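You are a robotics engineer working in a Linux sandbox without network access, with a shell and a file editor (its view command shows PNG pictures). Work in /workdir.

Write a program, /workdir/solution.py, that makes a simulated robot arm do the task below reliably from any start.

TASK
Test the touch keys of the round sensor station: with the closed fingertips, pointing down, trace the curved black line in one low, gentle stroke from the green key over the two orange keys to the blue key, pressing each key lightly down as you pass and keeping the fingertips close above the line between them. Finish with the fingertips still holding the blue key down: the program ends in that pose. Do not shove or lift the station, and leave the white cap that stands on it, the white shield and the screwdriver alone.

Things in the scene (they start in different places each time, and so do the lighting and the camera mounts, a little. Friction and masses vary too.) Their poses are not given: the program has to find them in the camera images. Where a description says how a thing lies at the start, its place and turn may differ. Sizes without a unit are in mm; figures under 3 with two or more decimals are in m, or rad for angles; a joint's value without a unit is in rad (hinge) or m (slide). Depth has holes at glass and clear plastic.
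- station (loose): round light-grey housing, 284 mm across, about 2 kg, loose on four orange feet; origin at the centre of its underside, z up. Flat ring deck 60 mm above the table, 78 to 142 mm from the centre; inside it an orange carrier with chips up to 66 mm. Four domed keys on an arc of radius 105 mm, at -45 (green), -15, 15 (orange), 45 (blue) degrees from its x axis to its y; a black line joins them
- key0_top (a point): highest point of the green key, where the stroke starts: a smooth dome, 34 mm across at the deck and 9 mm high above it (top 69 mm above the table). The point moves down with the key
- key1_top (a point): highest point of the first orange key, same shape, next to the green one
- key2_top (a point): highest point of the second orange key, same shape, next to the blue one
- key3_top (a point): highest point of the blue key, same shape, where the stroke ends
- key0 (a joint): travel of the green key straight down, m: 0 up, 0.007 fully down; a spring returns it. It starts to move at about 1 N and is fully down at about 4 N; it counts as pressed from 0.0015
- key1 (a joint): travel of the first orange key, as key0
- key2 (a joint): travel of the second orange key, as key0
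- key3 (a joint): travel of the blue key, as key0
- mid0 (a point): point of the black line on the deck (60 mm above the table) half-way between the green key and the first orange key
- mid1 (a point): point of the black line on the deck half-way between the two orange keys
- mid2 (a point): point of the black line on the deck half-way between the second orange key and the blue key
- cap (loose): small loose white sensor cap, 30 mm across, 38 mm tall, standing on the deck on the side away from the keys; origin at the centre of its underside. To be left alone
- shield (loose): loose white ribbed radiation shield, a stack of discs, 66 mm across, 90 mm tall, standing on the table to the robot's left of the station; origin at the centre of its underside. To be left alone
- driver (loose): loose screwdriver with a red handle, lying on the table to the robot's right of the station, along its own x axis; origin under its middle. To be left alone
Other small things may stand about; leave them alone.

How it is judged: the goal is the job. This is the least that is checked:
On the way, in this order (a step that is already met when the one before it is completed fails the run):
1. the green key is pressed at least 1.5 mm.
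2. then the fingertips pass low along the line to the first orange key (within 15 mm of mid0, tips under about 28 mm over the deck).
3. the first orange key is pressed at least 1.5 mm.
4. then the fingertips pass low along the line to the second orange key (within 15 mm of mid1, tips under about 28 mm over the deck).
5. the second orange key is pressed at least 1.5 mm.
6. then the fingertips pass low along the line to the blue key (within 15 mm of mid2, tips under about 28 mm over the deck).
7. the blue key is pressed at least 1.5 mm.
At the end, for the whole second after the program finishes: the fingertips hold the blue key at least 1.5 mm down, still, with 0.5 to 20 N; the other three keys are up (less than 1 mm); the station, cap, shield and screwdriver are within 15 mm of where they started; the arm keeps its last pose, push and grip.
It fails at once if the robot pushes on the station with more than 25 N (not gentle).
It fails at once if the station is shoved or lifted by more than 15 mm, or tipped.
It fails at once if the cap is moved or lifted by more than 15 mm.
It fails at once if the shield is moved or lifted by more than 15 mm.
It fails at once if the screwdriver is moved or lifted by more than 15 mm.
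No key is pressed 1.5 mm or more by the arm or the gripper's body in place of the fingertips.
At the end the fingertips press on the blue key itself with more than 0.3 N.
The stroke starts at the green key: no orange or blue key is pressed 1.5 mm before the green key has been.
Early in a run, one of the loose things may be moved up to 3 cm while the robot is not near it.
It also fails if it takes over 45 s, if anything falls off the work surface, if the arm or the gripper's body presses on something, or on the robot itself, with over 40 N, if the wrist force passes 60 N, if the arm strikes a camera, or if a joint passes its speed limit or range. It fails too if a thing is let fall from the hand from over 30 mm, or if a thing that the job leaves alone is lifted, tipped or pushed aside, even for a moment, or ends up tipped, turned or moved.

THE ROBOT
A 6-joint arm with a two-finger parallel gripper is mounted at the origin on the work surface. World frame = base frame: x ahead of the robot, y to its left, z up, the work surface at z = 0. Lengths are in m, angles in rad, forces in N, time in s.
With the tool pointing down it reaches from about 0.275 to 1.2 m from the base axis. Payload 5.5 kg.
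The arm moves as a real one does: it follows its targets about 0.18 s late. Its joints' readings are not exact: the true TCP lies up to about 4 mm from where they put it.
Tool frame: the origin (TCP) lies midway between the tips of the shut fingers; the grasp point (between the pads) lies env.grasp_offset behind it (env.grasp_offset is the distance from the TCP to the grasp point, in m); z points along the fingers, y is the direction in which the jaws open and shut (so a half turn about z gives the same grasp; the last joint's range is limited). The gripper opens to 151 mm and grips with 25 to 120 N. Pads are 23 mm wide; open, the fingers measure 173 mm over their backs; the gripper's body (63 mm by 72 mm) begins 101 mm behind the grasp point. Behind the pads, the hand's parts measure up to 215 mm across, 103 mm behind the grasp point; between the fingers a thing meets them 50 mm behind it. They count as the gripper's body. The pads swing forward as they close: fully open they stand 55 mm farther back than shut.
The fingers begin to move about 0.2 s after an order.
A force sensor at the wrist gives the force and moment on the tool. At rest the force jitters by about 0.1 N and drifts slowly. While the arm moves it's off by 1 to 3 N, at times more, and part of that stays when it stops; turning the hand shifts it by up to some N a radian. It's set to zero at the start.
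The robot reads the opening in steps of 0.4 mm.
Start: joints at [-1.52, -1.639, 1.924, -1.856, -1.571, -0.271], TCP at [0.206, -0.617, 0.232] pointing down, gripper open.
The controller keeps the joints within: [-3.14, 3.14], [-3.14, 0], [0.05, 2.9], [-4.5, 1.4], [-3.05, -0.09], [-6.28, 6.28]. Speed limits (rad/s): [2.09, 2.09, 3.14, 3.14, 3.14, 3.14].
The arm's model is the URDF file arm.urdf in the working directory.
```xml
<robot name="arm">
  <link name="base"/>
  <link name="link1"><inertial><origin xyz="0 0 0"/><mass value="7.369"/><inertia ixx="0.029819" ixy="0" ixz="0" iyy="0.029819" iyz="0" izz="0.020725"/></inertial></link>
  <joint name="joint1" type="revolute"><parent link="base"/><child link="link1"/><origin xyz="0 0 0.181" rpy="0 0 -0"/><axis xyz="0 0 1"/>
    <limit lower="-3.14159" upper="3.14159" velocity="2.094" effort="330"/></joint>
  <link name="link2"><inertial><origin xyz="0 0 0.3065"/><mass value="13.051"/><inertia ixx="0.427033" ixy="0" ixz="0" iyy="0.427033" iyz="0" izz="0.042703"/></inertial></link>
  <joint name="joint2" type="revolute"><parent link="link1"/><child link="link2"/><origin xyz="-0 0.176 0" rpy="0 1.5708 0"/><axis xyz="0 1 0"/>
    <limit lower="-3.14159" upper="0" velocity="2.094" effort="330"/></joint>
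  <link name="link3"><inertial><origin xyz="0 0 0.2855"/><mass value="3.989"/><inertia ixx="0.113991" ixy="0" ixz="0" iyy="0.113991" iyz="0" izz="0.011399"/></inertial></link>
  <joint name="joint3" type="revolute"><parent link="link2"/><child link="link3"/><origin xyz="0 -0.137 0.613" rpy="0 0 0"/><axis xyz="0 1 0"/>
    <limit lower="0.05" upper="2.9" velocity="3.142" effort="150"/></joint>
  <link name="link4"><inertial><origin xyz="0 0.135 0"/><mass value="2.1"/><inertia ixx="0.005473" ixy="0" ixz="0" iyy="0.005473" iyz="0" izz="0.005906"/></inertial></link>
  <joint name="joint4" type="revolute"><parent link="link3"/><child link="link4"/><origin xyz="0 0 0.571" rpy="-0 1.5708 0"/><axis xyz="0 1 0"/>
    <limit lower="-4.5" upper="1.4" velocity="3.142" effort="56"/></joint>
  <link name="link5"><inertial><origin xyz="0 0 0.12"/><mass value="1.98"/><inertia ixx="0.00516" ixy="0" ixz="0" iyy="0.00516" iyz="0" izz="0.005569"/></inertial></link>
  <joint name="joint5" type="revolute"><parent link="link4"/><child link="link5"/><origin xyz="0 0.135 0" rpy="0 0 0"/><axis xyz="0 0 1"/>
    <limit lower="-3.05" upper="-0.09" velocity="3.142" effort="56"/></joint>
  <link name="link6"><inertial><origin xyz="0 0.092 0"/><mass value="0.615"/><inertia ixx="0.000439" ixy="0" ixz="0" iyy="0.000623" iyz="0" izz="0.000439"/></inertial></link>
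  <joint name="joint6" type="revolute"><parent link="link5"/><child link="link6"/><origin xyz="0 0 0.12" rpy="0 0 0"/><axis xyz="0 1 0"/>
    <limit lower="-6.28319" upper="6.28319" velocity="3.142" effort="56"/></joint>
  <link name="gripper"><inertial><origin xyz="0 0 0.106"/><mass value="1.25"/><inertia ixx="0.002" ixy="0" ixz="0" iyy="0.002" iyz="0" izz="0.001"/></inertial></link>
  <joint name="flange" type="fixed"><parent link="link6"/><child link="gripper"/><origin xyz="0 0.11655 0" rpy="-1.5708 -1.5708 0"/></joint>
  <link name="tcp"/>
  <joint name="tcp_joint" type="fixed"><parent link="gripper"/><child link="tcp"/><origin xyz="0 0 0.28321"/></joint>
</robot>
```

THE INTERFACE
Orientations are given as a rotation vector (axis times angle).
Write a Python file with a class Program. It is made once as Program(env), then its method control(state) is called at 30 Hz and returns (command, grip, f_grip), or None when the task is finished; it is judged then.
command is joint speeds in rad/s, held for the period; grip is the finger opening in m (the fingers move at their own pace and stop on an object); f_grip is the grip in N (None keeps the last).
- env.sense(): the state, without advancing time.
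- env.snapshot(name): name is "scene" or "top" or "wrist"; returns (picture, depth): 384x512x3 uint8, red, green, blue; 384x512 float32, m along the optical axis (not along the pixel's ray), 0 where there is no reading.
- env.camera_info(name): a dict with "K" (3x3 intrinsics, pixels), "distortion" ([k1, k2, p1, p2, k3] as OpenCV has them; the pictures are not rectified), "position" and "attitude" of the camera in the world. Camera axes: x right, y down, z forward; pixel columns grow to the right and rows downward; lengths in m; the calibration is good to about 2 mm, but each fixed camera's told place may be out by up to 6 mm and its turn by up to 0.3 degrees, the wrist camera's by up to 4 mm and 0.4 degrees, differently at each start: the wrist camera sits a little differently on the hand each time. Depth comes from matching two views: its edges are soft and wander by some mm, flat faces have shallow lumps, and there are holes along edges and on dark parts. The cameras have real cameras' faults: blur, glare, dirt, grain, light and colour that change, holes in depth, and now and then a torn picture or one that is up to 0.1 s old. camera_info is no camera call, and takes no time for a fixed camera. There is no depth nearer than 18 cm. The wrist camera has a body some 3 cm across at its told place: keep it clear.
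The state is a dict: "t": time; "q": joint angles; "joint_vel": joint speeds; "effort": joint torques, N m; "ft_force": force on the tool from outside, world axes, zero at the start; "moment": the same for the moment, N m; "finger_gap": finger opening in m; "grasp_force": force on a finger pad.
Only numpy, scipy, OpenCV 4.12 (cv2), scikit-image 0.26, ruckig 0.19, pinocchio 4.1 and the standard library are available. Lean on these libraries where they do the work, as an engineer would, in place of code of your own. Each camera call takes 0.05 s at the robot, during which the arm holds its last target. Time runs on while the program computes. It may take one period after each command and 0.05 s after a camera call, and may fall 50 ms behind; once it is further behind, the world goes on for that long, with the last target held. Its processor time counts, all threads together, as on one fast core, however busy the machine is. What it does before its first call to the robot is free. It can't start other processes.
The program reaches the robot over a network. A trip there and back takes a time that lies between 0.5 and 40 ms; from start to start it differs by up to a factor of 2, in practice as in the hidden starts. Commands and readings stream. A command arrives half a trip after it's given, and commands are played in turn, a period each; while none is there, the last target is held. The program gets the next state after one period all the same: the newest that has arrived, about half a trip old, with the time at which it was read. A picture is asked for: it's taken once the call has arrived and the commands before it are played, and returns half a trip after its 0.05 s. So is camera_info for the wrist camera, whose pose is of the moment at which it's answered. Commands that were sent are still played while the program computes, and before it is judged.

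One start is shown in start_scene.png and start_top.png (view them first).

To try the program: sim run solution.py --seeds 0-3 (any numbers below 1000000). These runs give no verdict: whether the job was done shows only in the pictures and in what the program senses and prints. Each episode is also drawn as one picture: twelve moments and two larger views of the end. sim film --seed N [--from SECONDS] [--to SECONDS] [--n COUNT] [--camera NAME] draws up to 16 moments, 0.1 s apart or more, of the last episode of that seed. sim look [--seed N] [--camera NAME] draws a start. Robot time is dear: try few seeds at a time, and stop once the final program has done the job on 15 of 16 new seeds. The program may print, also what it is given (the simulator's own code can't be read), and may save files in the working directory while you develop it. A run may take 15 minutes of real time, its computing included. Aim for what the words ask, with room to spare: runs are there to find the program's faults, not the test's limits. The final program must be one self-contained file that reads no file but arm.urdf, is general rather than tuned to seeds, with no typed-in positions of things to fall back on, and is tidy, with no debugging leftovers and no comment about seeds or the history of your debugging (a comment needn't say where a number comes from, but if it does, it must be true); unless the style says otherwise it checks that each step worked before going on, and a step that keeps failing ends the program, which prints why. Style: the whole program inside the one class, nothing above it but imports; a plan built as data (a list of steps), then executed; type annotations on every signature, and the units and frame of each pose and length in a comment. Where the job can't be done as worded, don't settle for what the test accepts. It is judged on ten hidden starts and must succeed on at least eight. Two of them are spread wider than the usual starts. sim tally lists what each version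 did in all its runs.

View /workdir/start_scene.png

View /workdir/start_top.png

```bash
cd /workdir; ls -la; sim --help; sim run --help; sim look --help; sim film --help; nproc
```

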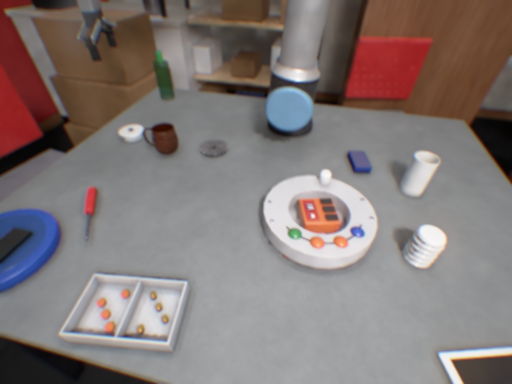

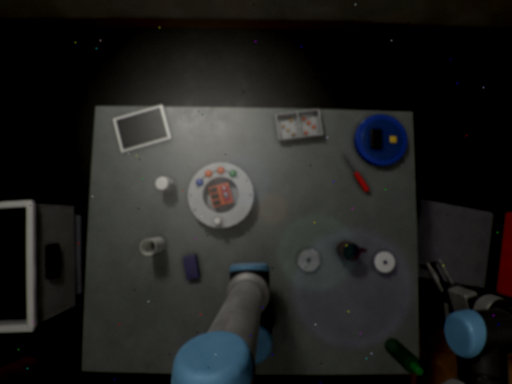

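```text
total 360
drwxr-xr-x  3 agent agent   4096 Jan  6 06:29 .
drwxr-xr-x 23 root  root    4096 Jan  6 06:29 ..
-rw-r--r--  1 agent agent   2863 Jan  1  1970 arm.urdf
drwxr-xr-x  2 agent agent   4096 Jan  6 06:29 pics
-rw-r--r--  1 agent agent 186996 Jan  1  1970 start_scene.png
-rw-r--r--  1 agent agent 162390 Jan  1  1970 start_top.png
usage: sim [-h] {run,look,film,tally} ...

positional arguments:
  {run,look,film,tally}

options:
  -h, --help            show this help message and exit
usage: sim run [-h] [--seeds SEEDS] [--film] program

positional arguments:
  program

options:
  -h, --help     show this help message and exit
  --seeds SEEDS
  --film
usage: sim look [-h] [--seed SEED] [--camera CAMERA]

options:
  -h, --help       show this help message and exit
  --seed SEED
  --camera CAMERA
usage: sim film [-h] [--seed SEED] [--from START] [--to STOP] [--n N]
                [--camera CAMERA]

options:
  -h, --help       show this help message and exit
  --seed SEED
  --from START
  --to STOP
  --n N
  --camera CAMERA
4
```

```bash
cd /workdir; for s in 1 2 3 4 5 6; do sim look --seed $s --camera top; sim look --seed $s --camera scene; done; sim look --seed 1 --camera wrist; ls pics; sim tally; python3 -c "import cv2,pinocchio,ruckig;print(1)"
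```

```text
picture: /workdir/pics/look_1.png
picture: /workdir/pics/look_2.png
picture: /workdir/pics/look_3.png
picture: /workdir/pics/look_4.png
picture: /workdir/pics/look_5.png
picture: /workdir/pics/look_6.png
picture: /workdir/pics/look_7.png
picture: /workdir/pics/look_8.png
picture: /workdir/pics/look_9.png
picture: /workdir/pics/look_10.png
picture: /workdir/pics/look_11.png
picture: /workdir/pics/look_12.png
picture: /workdir/pics/look_13.png
look_1.png
look_10.png
look_11.png
look_12.png
look_13.png
look_2.png
look_3.png
look_4.png
look_5.png
look_6.png
look_7.png
look_8.png
look_9.png
no runs yet
1
```

```bash
cd /workdir; python3 -c "
import cv2,numpy as np
I=[cv2.imread(f'pics/look_{i}.png') for i in range(1,14)]
print([i.shape for i in I])
cv2.imwrite('/tmp/a.png',np.vstack([np.hstack(I[i:i+4]) for i in (0,4,8)]))"
```

View /tmp/a.png

View /workdir/pics/look_13.png

```text
[(384, 512, 3), (384, 512, 3), (384, 512, 3), (384, 512, 3), (384, 512, 3), (384, 512, 3), (384, 512, 3), (384, 512, 3), (384, 512, 3), (384, 512, 3), (384, 512, 3), (384, 512, 3), (384, 512, 3)]
```

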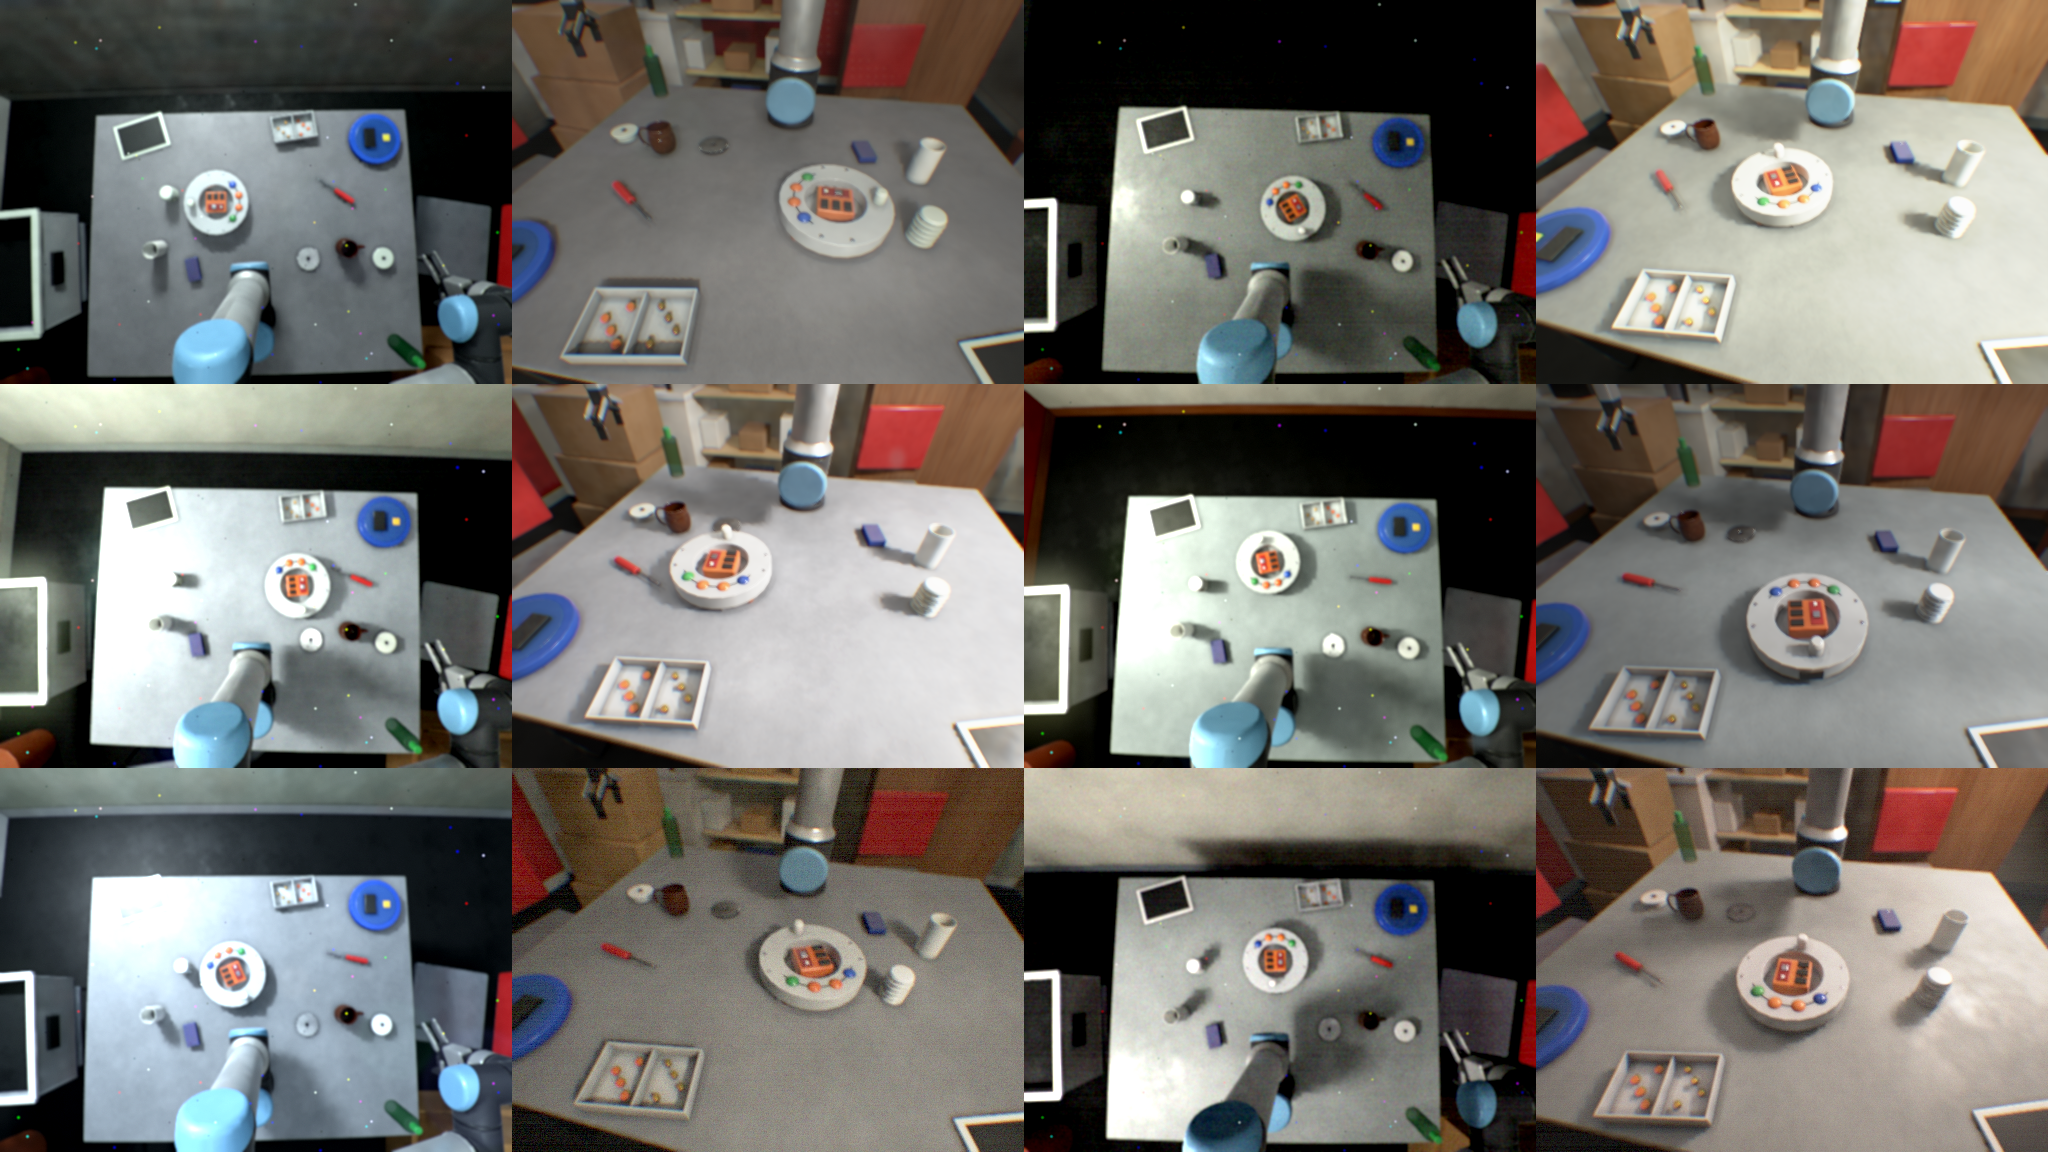

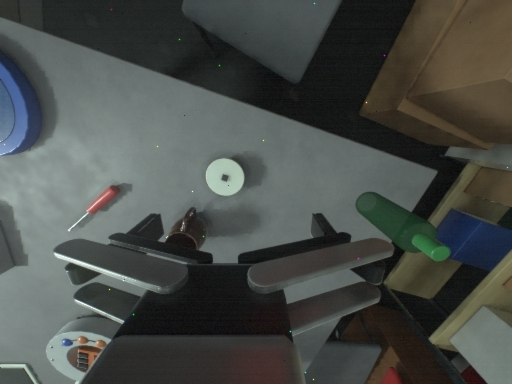

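```bash
cd /workdir; mkdir -p data; cat > probe0.py <<'E'
import numpy as np, pickle, time
class Program:
    def __init__(s, env):
        s.env=env; s.n=0; s.d={}
        print(env.grasp_offset, [a for a in dir(env) if a[0]!='_'])
    def control(s, st):
        s.n+=1
        if s.n==1:
            print(st)
            for c in ("scene","top","wrist"):
                s.d[c]=(s.env.snapshot(c), s.env.camera_info(c)); print(c,s.d[c][1], s.env.sense()['t'])
        if s.n%10==0: print(st['t'],st['finger_gap'],st['ft_force'],st['grasp_force'])
        if s.n==90:
            s.d['wrist2']=(s.env.snapshot('wrist'), s.env.camera_info('wrist')); s.d['q']=st['q']
            pickle.dump(s.d,open('data/p0_%d.pkl'%int(time.time()*1000),'wb'))
            return None
        return np.zeros(6),0.0,25
E
sim run probe0.py --seeds 1; ls data
```

```text
seed 1: ran (4.47 s)
  peaks (forces smoothed over 0.04 s; joint_speed as a share of its limit): {'wrist_N': 0.24, 'joint_speed': 0.0}
  printed:
    0.018 ['Unreachable', 'camera_info', 'grasp_offset', 'sense', 'snapshot']
    {'t': 0.0, 'q': array([-1.51999934, -1.63869811,  1.92420057, -1.85630242, -1.57079798,
           -0.27099822]), 'joint_vel': array([-0.00045215,  0.00028704, -0.00215484,  0.00013603,  0.00164115,
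            0.0021787 ]), 'effort': array([ 1.19654589e-02, -4.04432858e+01, -4.71467002e+01, -4.51699598e+00,
            1.45530953e-02,  6.55782295e-03]), 'ft_force': array([0., 0., 0.]), 'moment': array([0.01130193, 0.00753419, 0.00425869]), 'grasp_force': 0.0, 'finger_gap': 0.15066}
    scene {'K': array([[265.70666667,   0.        , 255.5       ],
           [  0.        , 265.70666667, 191.5       ],
           [  0.        ,   0.        ,   1.        ]]), 'distortion': array([0.0016, 0.    , 0.    , 0.    , 0.    ]), 'position': array([1.01016868, 0.0617965 , 0.52936978]), 'attitude': array([-1.61379162, -1.89680112,  0.80746272])} 0.05
    top {'K': array([[266.97142857,   0.        , 258.7       ],
           [  0.        , 266.97142857, 196.52857143],
           [  0.        ,   0.        ,   1.        ]]), 'distortion': array([-0.0309,  0.    ,  0.    ,  0.    ,  0.    ]), 'position': array([ 0.41087198, -0.02314682,  1.22749611]), 'attitude': array([-2.14735857,  2.19127136, -0.10635069])} 0.1
    wrist {'K': array([[185.2183196 ,   0.        , 256.80952224],
           [  0.        , 185.30056013, 192.59443163],
           [  0.        ,   0.        ,   1.        ]]), 'distortion': array([0., 0., 0., 0., 0.]), 'position': array([ 0.21690919, -0.70851445,  0.45495607]), 'attitude': array([ 0.48689413, -3.00454043, -0.51776664])} 0.15
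    0.45 0.140988 [-0.02325702 -0.0074543   0.15260297] 0.0
    0.7833 0.083328 [-0.01092526 -0.00437052 -0.26407574] 0.0
    1.1167 0.029759999999999998 [ 0.05663902  0.02340191 -0.06851365] 0.0
    1.45 0.0 [ 0.04091845  0.05898898 -0.10595154] 0.0
    1.7833 0.0 [ 0.02757923 -0.02283872 -0.12332535] 0.0
    2.1167 -0.0 [-0.01161331  0.00183079 -0.0550535 ] 0.0
    2.45 -0.0 [0.0112228  0.07193978 0.0468811 ] 0.0
    2.7833 0.0 [0.08409948 0.10322903 0.12287433] 0.0
    3.1167 0.0 [0.10056498 0.06607795 0.01086474] 0.0
seed 1 drawn, picture: /workdir/pics/film_1_1.png
1 run
p0_1799217017715.pkl
```

```bash
cd /workdir; cat > v0.py <<'E'
import pickle,glob,numpy as np,cv2,pinocchio as pin
d=pickle.load(open(glob.glob('data/p0*')[0],'rb'))
m=pin.buildModelFromUrdf('arm.urdf');D=m.createData();pin.framesForwardKinematics(m,D,d['q']);T=D.oMf[m.getFrameId('tcp')]
print(T)
ci=d['wrist2'][1];C=pin.SE3(pin.exp3(ci['attitude']),ci['position']);print(T.inverse()*C)
rows=[]
for c in ('scene','top','wrist2'):
    (im,z),ci=d[c];K=ci['K'];v,u=np.mgrid[:384,:512]
    n=cv2.undistortPoints(np.stack([u,v],-1).reshape(-1,1,2).astype(float),K,ci['distortion']).reshape(384,512,2)
    P=np.dstack([n*z[...,None],z])@pin.exp3(ci['attitude']).T+ci['position']
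    h=cv2.applyColorMap(np.clip((P[...,2]+.02)/.14*255,0,255).astype('u1'),cv2.COLORMAP_TURBO);h[z==0]=0
    rows.append(np.vstack([im[...,::-1],h]))
cv2.imwrite('/tmp/a.png',np.hstack(rows))
E
python3 v0.py
```

View /tmp/a.png

View /workdir/pics/film_1_1.png

```text
  R =
    0.316269     -0.94867 -6.86022e-06
    -0.94867    -0.316269   2.5745e-06
-4.61203e-06  5.69385e-06           -1
  p =   0.20557 -0.616652  0.232008

  R =
-0.000516513    -0.942331    -0.334681
           1 -0.000417765 -0.000367036
 0.000206051    -0.334681     0.942332
  p = 0.0907327 0.0182982 -0.222948
```

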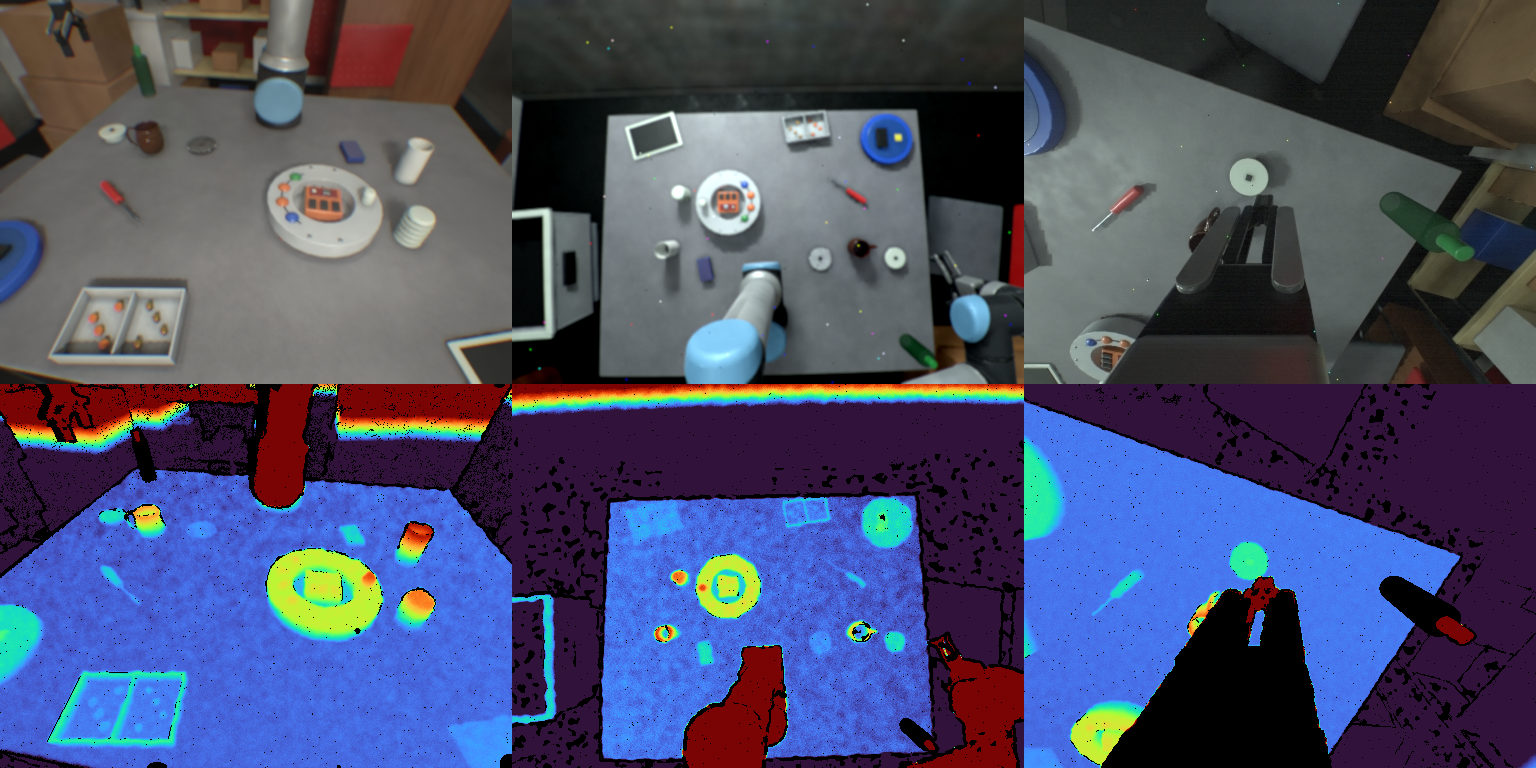

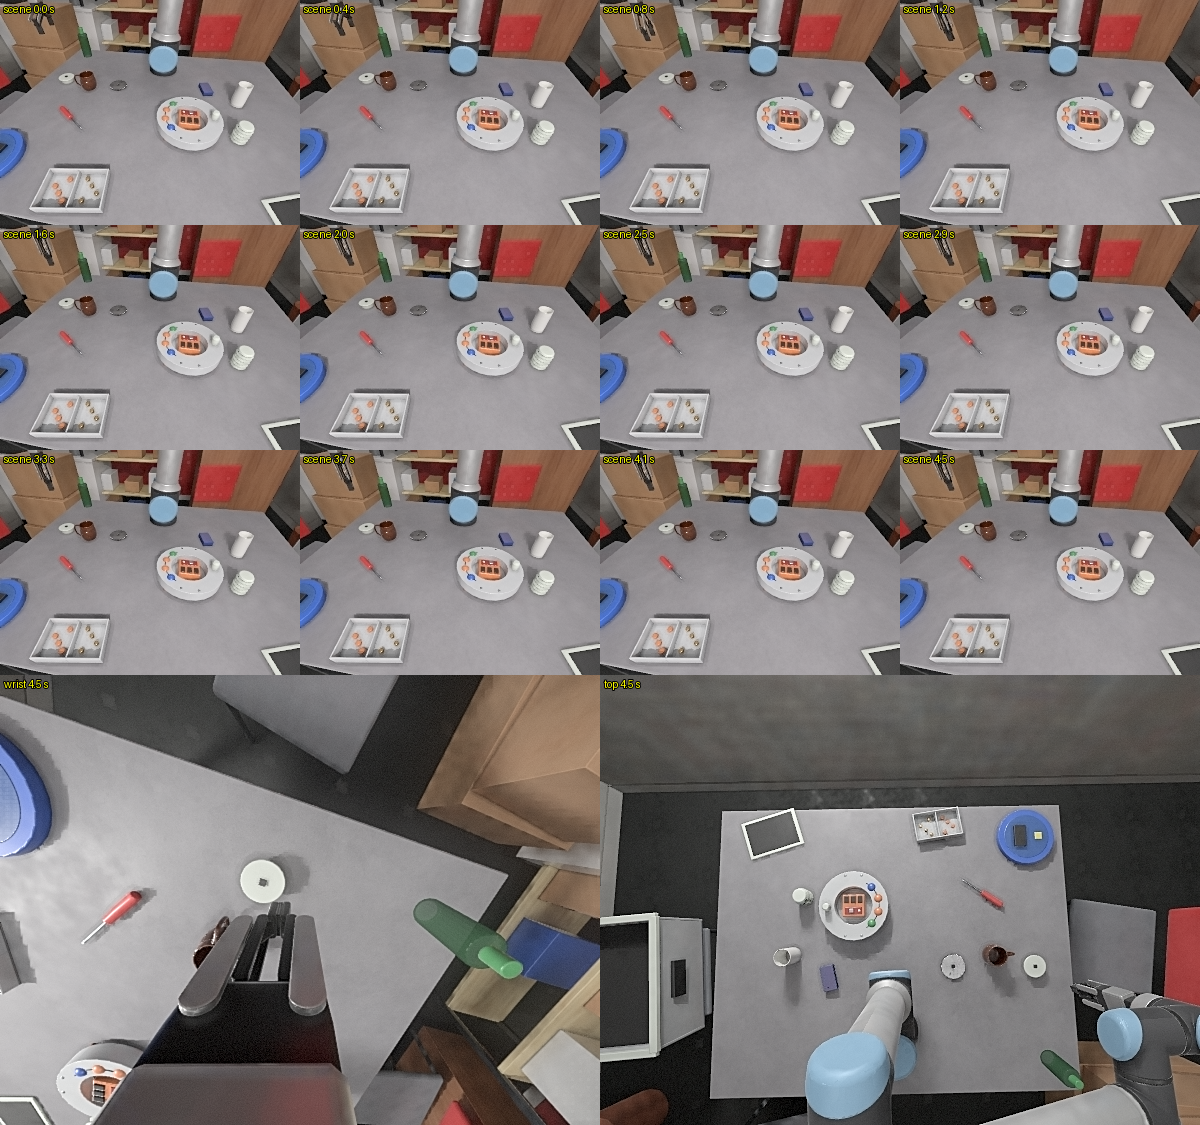

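```bash
cd /workdir; cat > core.py <<'E'
from collections.abc import Generator
from typing import Any

import cv2
import numpy as np
import pinocchio as pin
import ruckig
from scipy import ndimage


class Program:
    DT = 1 / 30
    DECK_Z = 0.060
    DECK_RADII = (0.078, 0.142)
    KEY_ARC = 0.105
    KEY_RADIUS = 0.017
    KEY_HEIGHT = 0.009
    KEY_ANGLES = np.radians([-45, -15, 15, 45])
    KEY_HUES = np.radians([145, 50, 50, -70])

    def __init__(self, env):
        cv2.setNumThreads(1)
        self.env = env
        self.model = pin.buildModelFromUrdf("arm.urdf")
        self.data = self.model.createData()
        self.tcp_id = self.model.getFrameId("tcp")
        self.runner = self.run()

    def control(self, state):
        self.state = state
        q = next(self.runner, None)
        if q is None:
            return None
        v = (q - self.q_cmd) / self.DT
        self.q_cmd = q
        return v, 0.0, 40.0

    def fk(self, q):
        pin.framesForwardKinematics(self.model, self.data, q)
        return self.data.oMf[self.tcp_id].copy()

    def ik(self, position, yaw, q):
        rotation = pin.rpy.rpyToMatrix(np.pi, 0, yaw)
        for _ in range(60):
            pose = self.fk(q)
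            error = np.r_[position - pose.translation, pin.log3(rotation @ pose.rotation.T)]
            if np.linalg.norm(error) < 1e-6:
                return q
            J = pin.computeFrameJacobian(self.model, self.data, q, self.tcp_id, pin.LOCAL_WORLD_ALIGNED)
            step = np.linalg.solve(J, error)
            q = q + step * min(1, 0.3 / np.abs(step).max())
        raise RuntimeError("unreachable")

    def profile(self, start, goal, vel, acc):
        n = len(start)
        r = ruckig.InputParameter(n)
        r.current_position, r.target_position = list(start), list(goal)
        r.max_velocity, r.max_acceleration, r.max_jerk = [vel] * n, [acc] * n, [6 * acc] * n
        r.synchronization = ruckig.Synchronization.Phase
        tr = ruckig.Trajectory(n)
        ruckig.Ruckig(n).calculate(r, tr)
        return [np.array(tr.at_time(min(t, tr.duration))[0]) for t in np.arange(self.DT, tr.duration + self.DT, self.DT)]

    def hold(self, s):
        for _ in range(round(s / self.DT)):
            yield self.q_cmd

    def line(self, goal, vel, acc):
        for p in self.profile([0.0], [np.linalg.norm(goal - (s := self.fk(self.q_cmd).translation))], vel, acc):
            yield self.ik(s + (goal - s) * p[0] / np.linalg.norm(goal - s), self.yaw, self.q_cmd)

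    def view(self, name):
        info = self.env.camera_info(name)
        picture, depth = self.env.snapshot(name)
        v, u = np.nonzero(depth > 0)
        rays = cv2.undistortPoints(np.c_[u, v].astype(np.float32)[:, None], info["K"], info["distortion"])[:, 0]
        cloud = (np.c_[rays, np.ones(len(rays))] * depth[v, u, None]) @ pin.exp3(info["attitude"]).T + info["position"]
        return dict(info=info, picture=picture, cloud=cloud, depth=depth)

    def find_ring(self, views):
        cell, reach = 0.004, 1.2
        n = round(2 * reach / cell)
        cloud = np.vstack([v["cloud"] for v in views])
        cloud = cloud[(np.abs(cloud[:, :2]).max(1) < reach - cell) & (cloud[:, 2] < 0.12)]
        idx = np.ravel_multi_index(np.round((cloud[:, :2] + reach) / cell).astype(int).T, (n, n))
        count = np.bincount(idx, minlength=n * n).reshape(n, n).astype(np.float32)
        level = np.bincount(idx, np.abs(cloud[:, 2] - self.DECK_Z) < 0.016, n * n).reshape(n, n).astype(np.float32)
        count, level = cv2.blur(count, (3, 3)), cv2.blur(level, (3, 3))
        share = level / np.maximum(count, 0.01)
        r = np.hypot(*np.mgrid[-42:43, -42:43]) * cell
        deck = (r > 0.078) & (r < 0.142)
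        rim = (r > 0.146) & (r < 0.168)
        score = cv2.filter2D(share, -1, (deck / deck.sum() - rim / rim.sum()).astype(np.float32))
        best = np.unravel_index(score.argmax(), score.shape)
        return np.array(best) * cell - reach, score.max()

    def chroma(self, view, xy, z):
        info = view["info"]
        pts = (np.c_[xy.reshape(-1, 2), np.full(xy.size // 2, z)] - info["position"]) @ pin.exp3(info["attitude"])
        px = cv2.projectPoints(pts, np.zeros(3), np.zeros(3), info["K"], info["distortion"])[0]
        patch = cv2.remap(cv2.medianBlur(view["picture"], 3), px.reshape(xy.shape).astype(np.float32), None, cv2.INTER_LINEAR)
        ab = cv2.cvtColor(patch.astype(np.float32) / 255, cv2.COLOR_RGB2Lab)[..., 1:]
        return ab - np.median(ab, axis=(0, 1))

    @staticmethod
    def unit(a):
        return np.stack([np.cos(a), np.sin(a)], -1)

    def find_turn(self, views, centre):
        ang = np.radians(np.arange(360))
        xy = centre + self.unit(ang)[:, None] * (self.KEY_ARC + np.linspace(-0.012, 0.012, 9))[:, None]
        ab = np.mean([self.chroma(v, xy, self.DECK_Z + 0.004).mean(1) for v in views], 0)
        ab = ndimage.uniform_filter1d(ab, 11, axis=0, mode="wrap")
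        m = np.array([np.roll(ab @ self.unit(h), -round(np.degrees(a))) for a, h in zip(self.KEY_ANGLES, self.KEY_HUES)])
        best = np.sqrt(np.maximum(m, 0)).sum(0).argmax()
        return ang[best], m[:, best]

    def run(self):
        self.q_cmd = self.state["q"].copy()
        D = self.D
        views = [self.view("top"), self.view("scene")]
        D["fixed"] = views
        centre, sc = self.find_ring(views)
        turn, m = self.find_turn(views, centre)
        print(centre, sc, np.degrees(turn), m)
        spot = centre + 0.088 * self.unit(turn)
        bearing = np.arctan2(spot[1], spot[0])
        self.yaw = bearing + (turn - bearing + np.pi / 2) % np.pi - np.pi / 2
        p0 = self.fk(self.q_cmd).translation
        seed = self.q_cmd.copy(); seed[0] += bearing - np.arctan2(p0[1], p0[0])
        q = self.ik(np.r_[spot, 0.26], self.yaw, seed)
        half = np.array([0, 0, 0, 0, 0, np.pi]) * (1 if q[5] < self.q_cmd[5] else -1)
        yield from self.profile(self.q_cmd, q + half, 1.2, 2.0)
        q = self.ik(np.r_[spot, 0.18], self.yaw, q)
        yield from self.profile(self.q_cmd, q + half, 1.2, 2.0)
        yield from self.hold(0.6)
        D["w"] = [self.view("wrist")]; D["wq"] = [self.state["q"]]
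        yield from self.profile(self.q_cmd, q, 2.0, 4.0)
        yield from self.hold(0.6)
        D["w"].append(self.view("wrist")); D["wq"].append(self.state["q"])
        est = []
        for v in D["w"]:
            c, sc = self.find_ring([v]); t, m = self.find_turn([v], c)
            r = np.linalg.norm(v["cloud"][:, :2] - c, axis=1)
            z = v["cloud"][(r > 0.09) & (r < 0.13), 2]; z = np.median(z[np.abs(z - 0.06) < 0.02])
            print(c, sc, np.degrees(t), m, z)
            est.append(np.r_[c + self.KEY_ARC * self.unit(t + self.KEY_ANGLES[0]), z])
        key = np.mean(est, 0); D["key"] = key
        yield from self.line(key + [0, 0, 0.02], 0.12, 0.3)
        for vel in (0.005, 0.01):
            yield from self.hold(0.8)
            f0 = self.state["ft_force"][2]
            p = key + [0, 0, 0.02]
            while p[2] > key[2] - 0.004 and self.state["ft_force"][2] - f0 < 5:
                p = p - [0, 0, vel * self.DT]
                yield self.ik(p, self.yaw, self.q_cmd)
            yield from self.hold(0.8)
            D.setdefault("p", []).append(self.view("wrist"))
            yield from self.line(key + [0, 0, 0.02], 0.02, 0.1)
        yield from self.hold(0.8)
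E
cat > logwrap.py <<'E'

_Base = Program
import pickle, time
class Program(_Base):
    def __init__(self, env):
        self.D = {}; self.L = []
        super().__init__(env)
    def control(self, st):
        r = super().control(st)
        self.L.append(np.r_[st['t'], self.fk(st['q']).translation, self.fk(self.q_cmd).translation, st['ft_force'], st['moment'], st['q'], self.q_cmd, st['finger_gap']])
        if r is None:
            self.D['L'] = np.array(self.L)
            for k in ('fixed','w','p'):
                for v in self.D.get(k, []): v.pop('cloud', None)
            pickle.dump(self.D, open('data/p1_%d.pkl' % int(time.time()*1000), 'wb'))
        return r
E
cat core.py logwrap.py > probe1.py
python3 - <<'E'
import pickle,glob,numpy as np
from core import Program
d=pickle.load(open(glob.glob('data/p0*')[0],'rb'))
class E:
    def camera_info(s,n): return d[n][1]
    def snapshot(s,n): return d[n][0]
p=Program(E()); v=[p.view('top'),p.view('scene')]
for vs in (v,v[:1],v[1:]):
    c,s=p.find_ring(vs);print(c,s,p.find_turn(vs,c))
print(p.profile([0.],[.01],.1,.3))
E
```

```text
[0.508 0.164] 0.8599236 (np.float64(4.76474885794452), array([21.83005544, 30.1943859 , 31.07576894, 32.68716506]))
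[0.512 0.172] 0.8996973 (np.float64(4.694935687864747), array([30.19618471, 38.33469092, 39.9399866 , 42.98296663]))
[0.504 0.16 ] 0.87760895 (np.float64(4.852015320544236), array([18.61495991, 33.21953801, 30.14419057, 19.03818762]))
[array([1.11111111e-05]), array([8.88888889e-05]), array([0.0003]), array([0.00071111]), array([0.00137823]), array([0.00227407]), array([0.0033322]), array([0.00448596]), array([0.00566867]), array([0.00681367]), array([0.00785429]), array([0.00872386]), array([0.00935667]), array([0.0097377]), array([0.0099275]), array([0.00999272]), array([0.01])]
```

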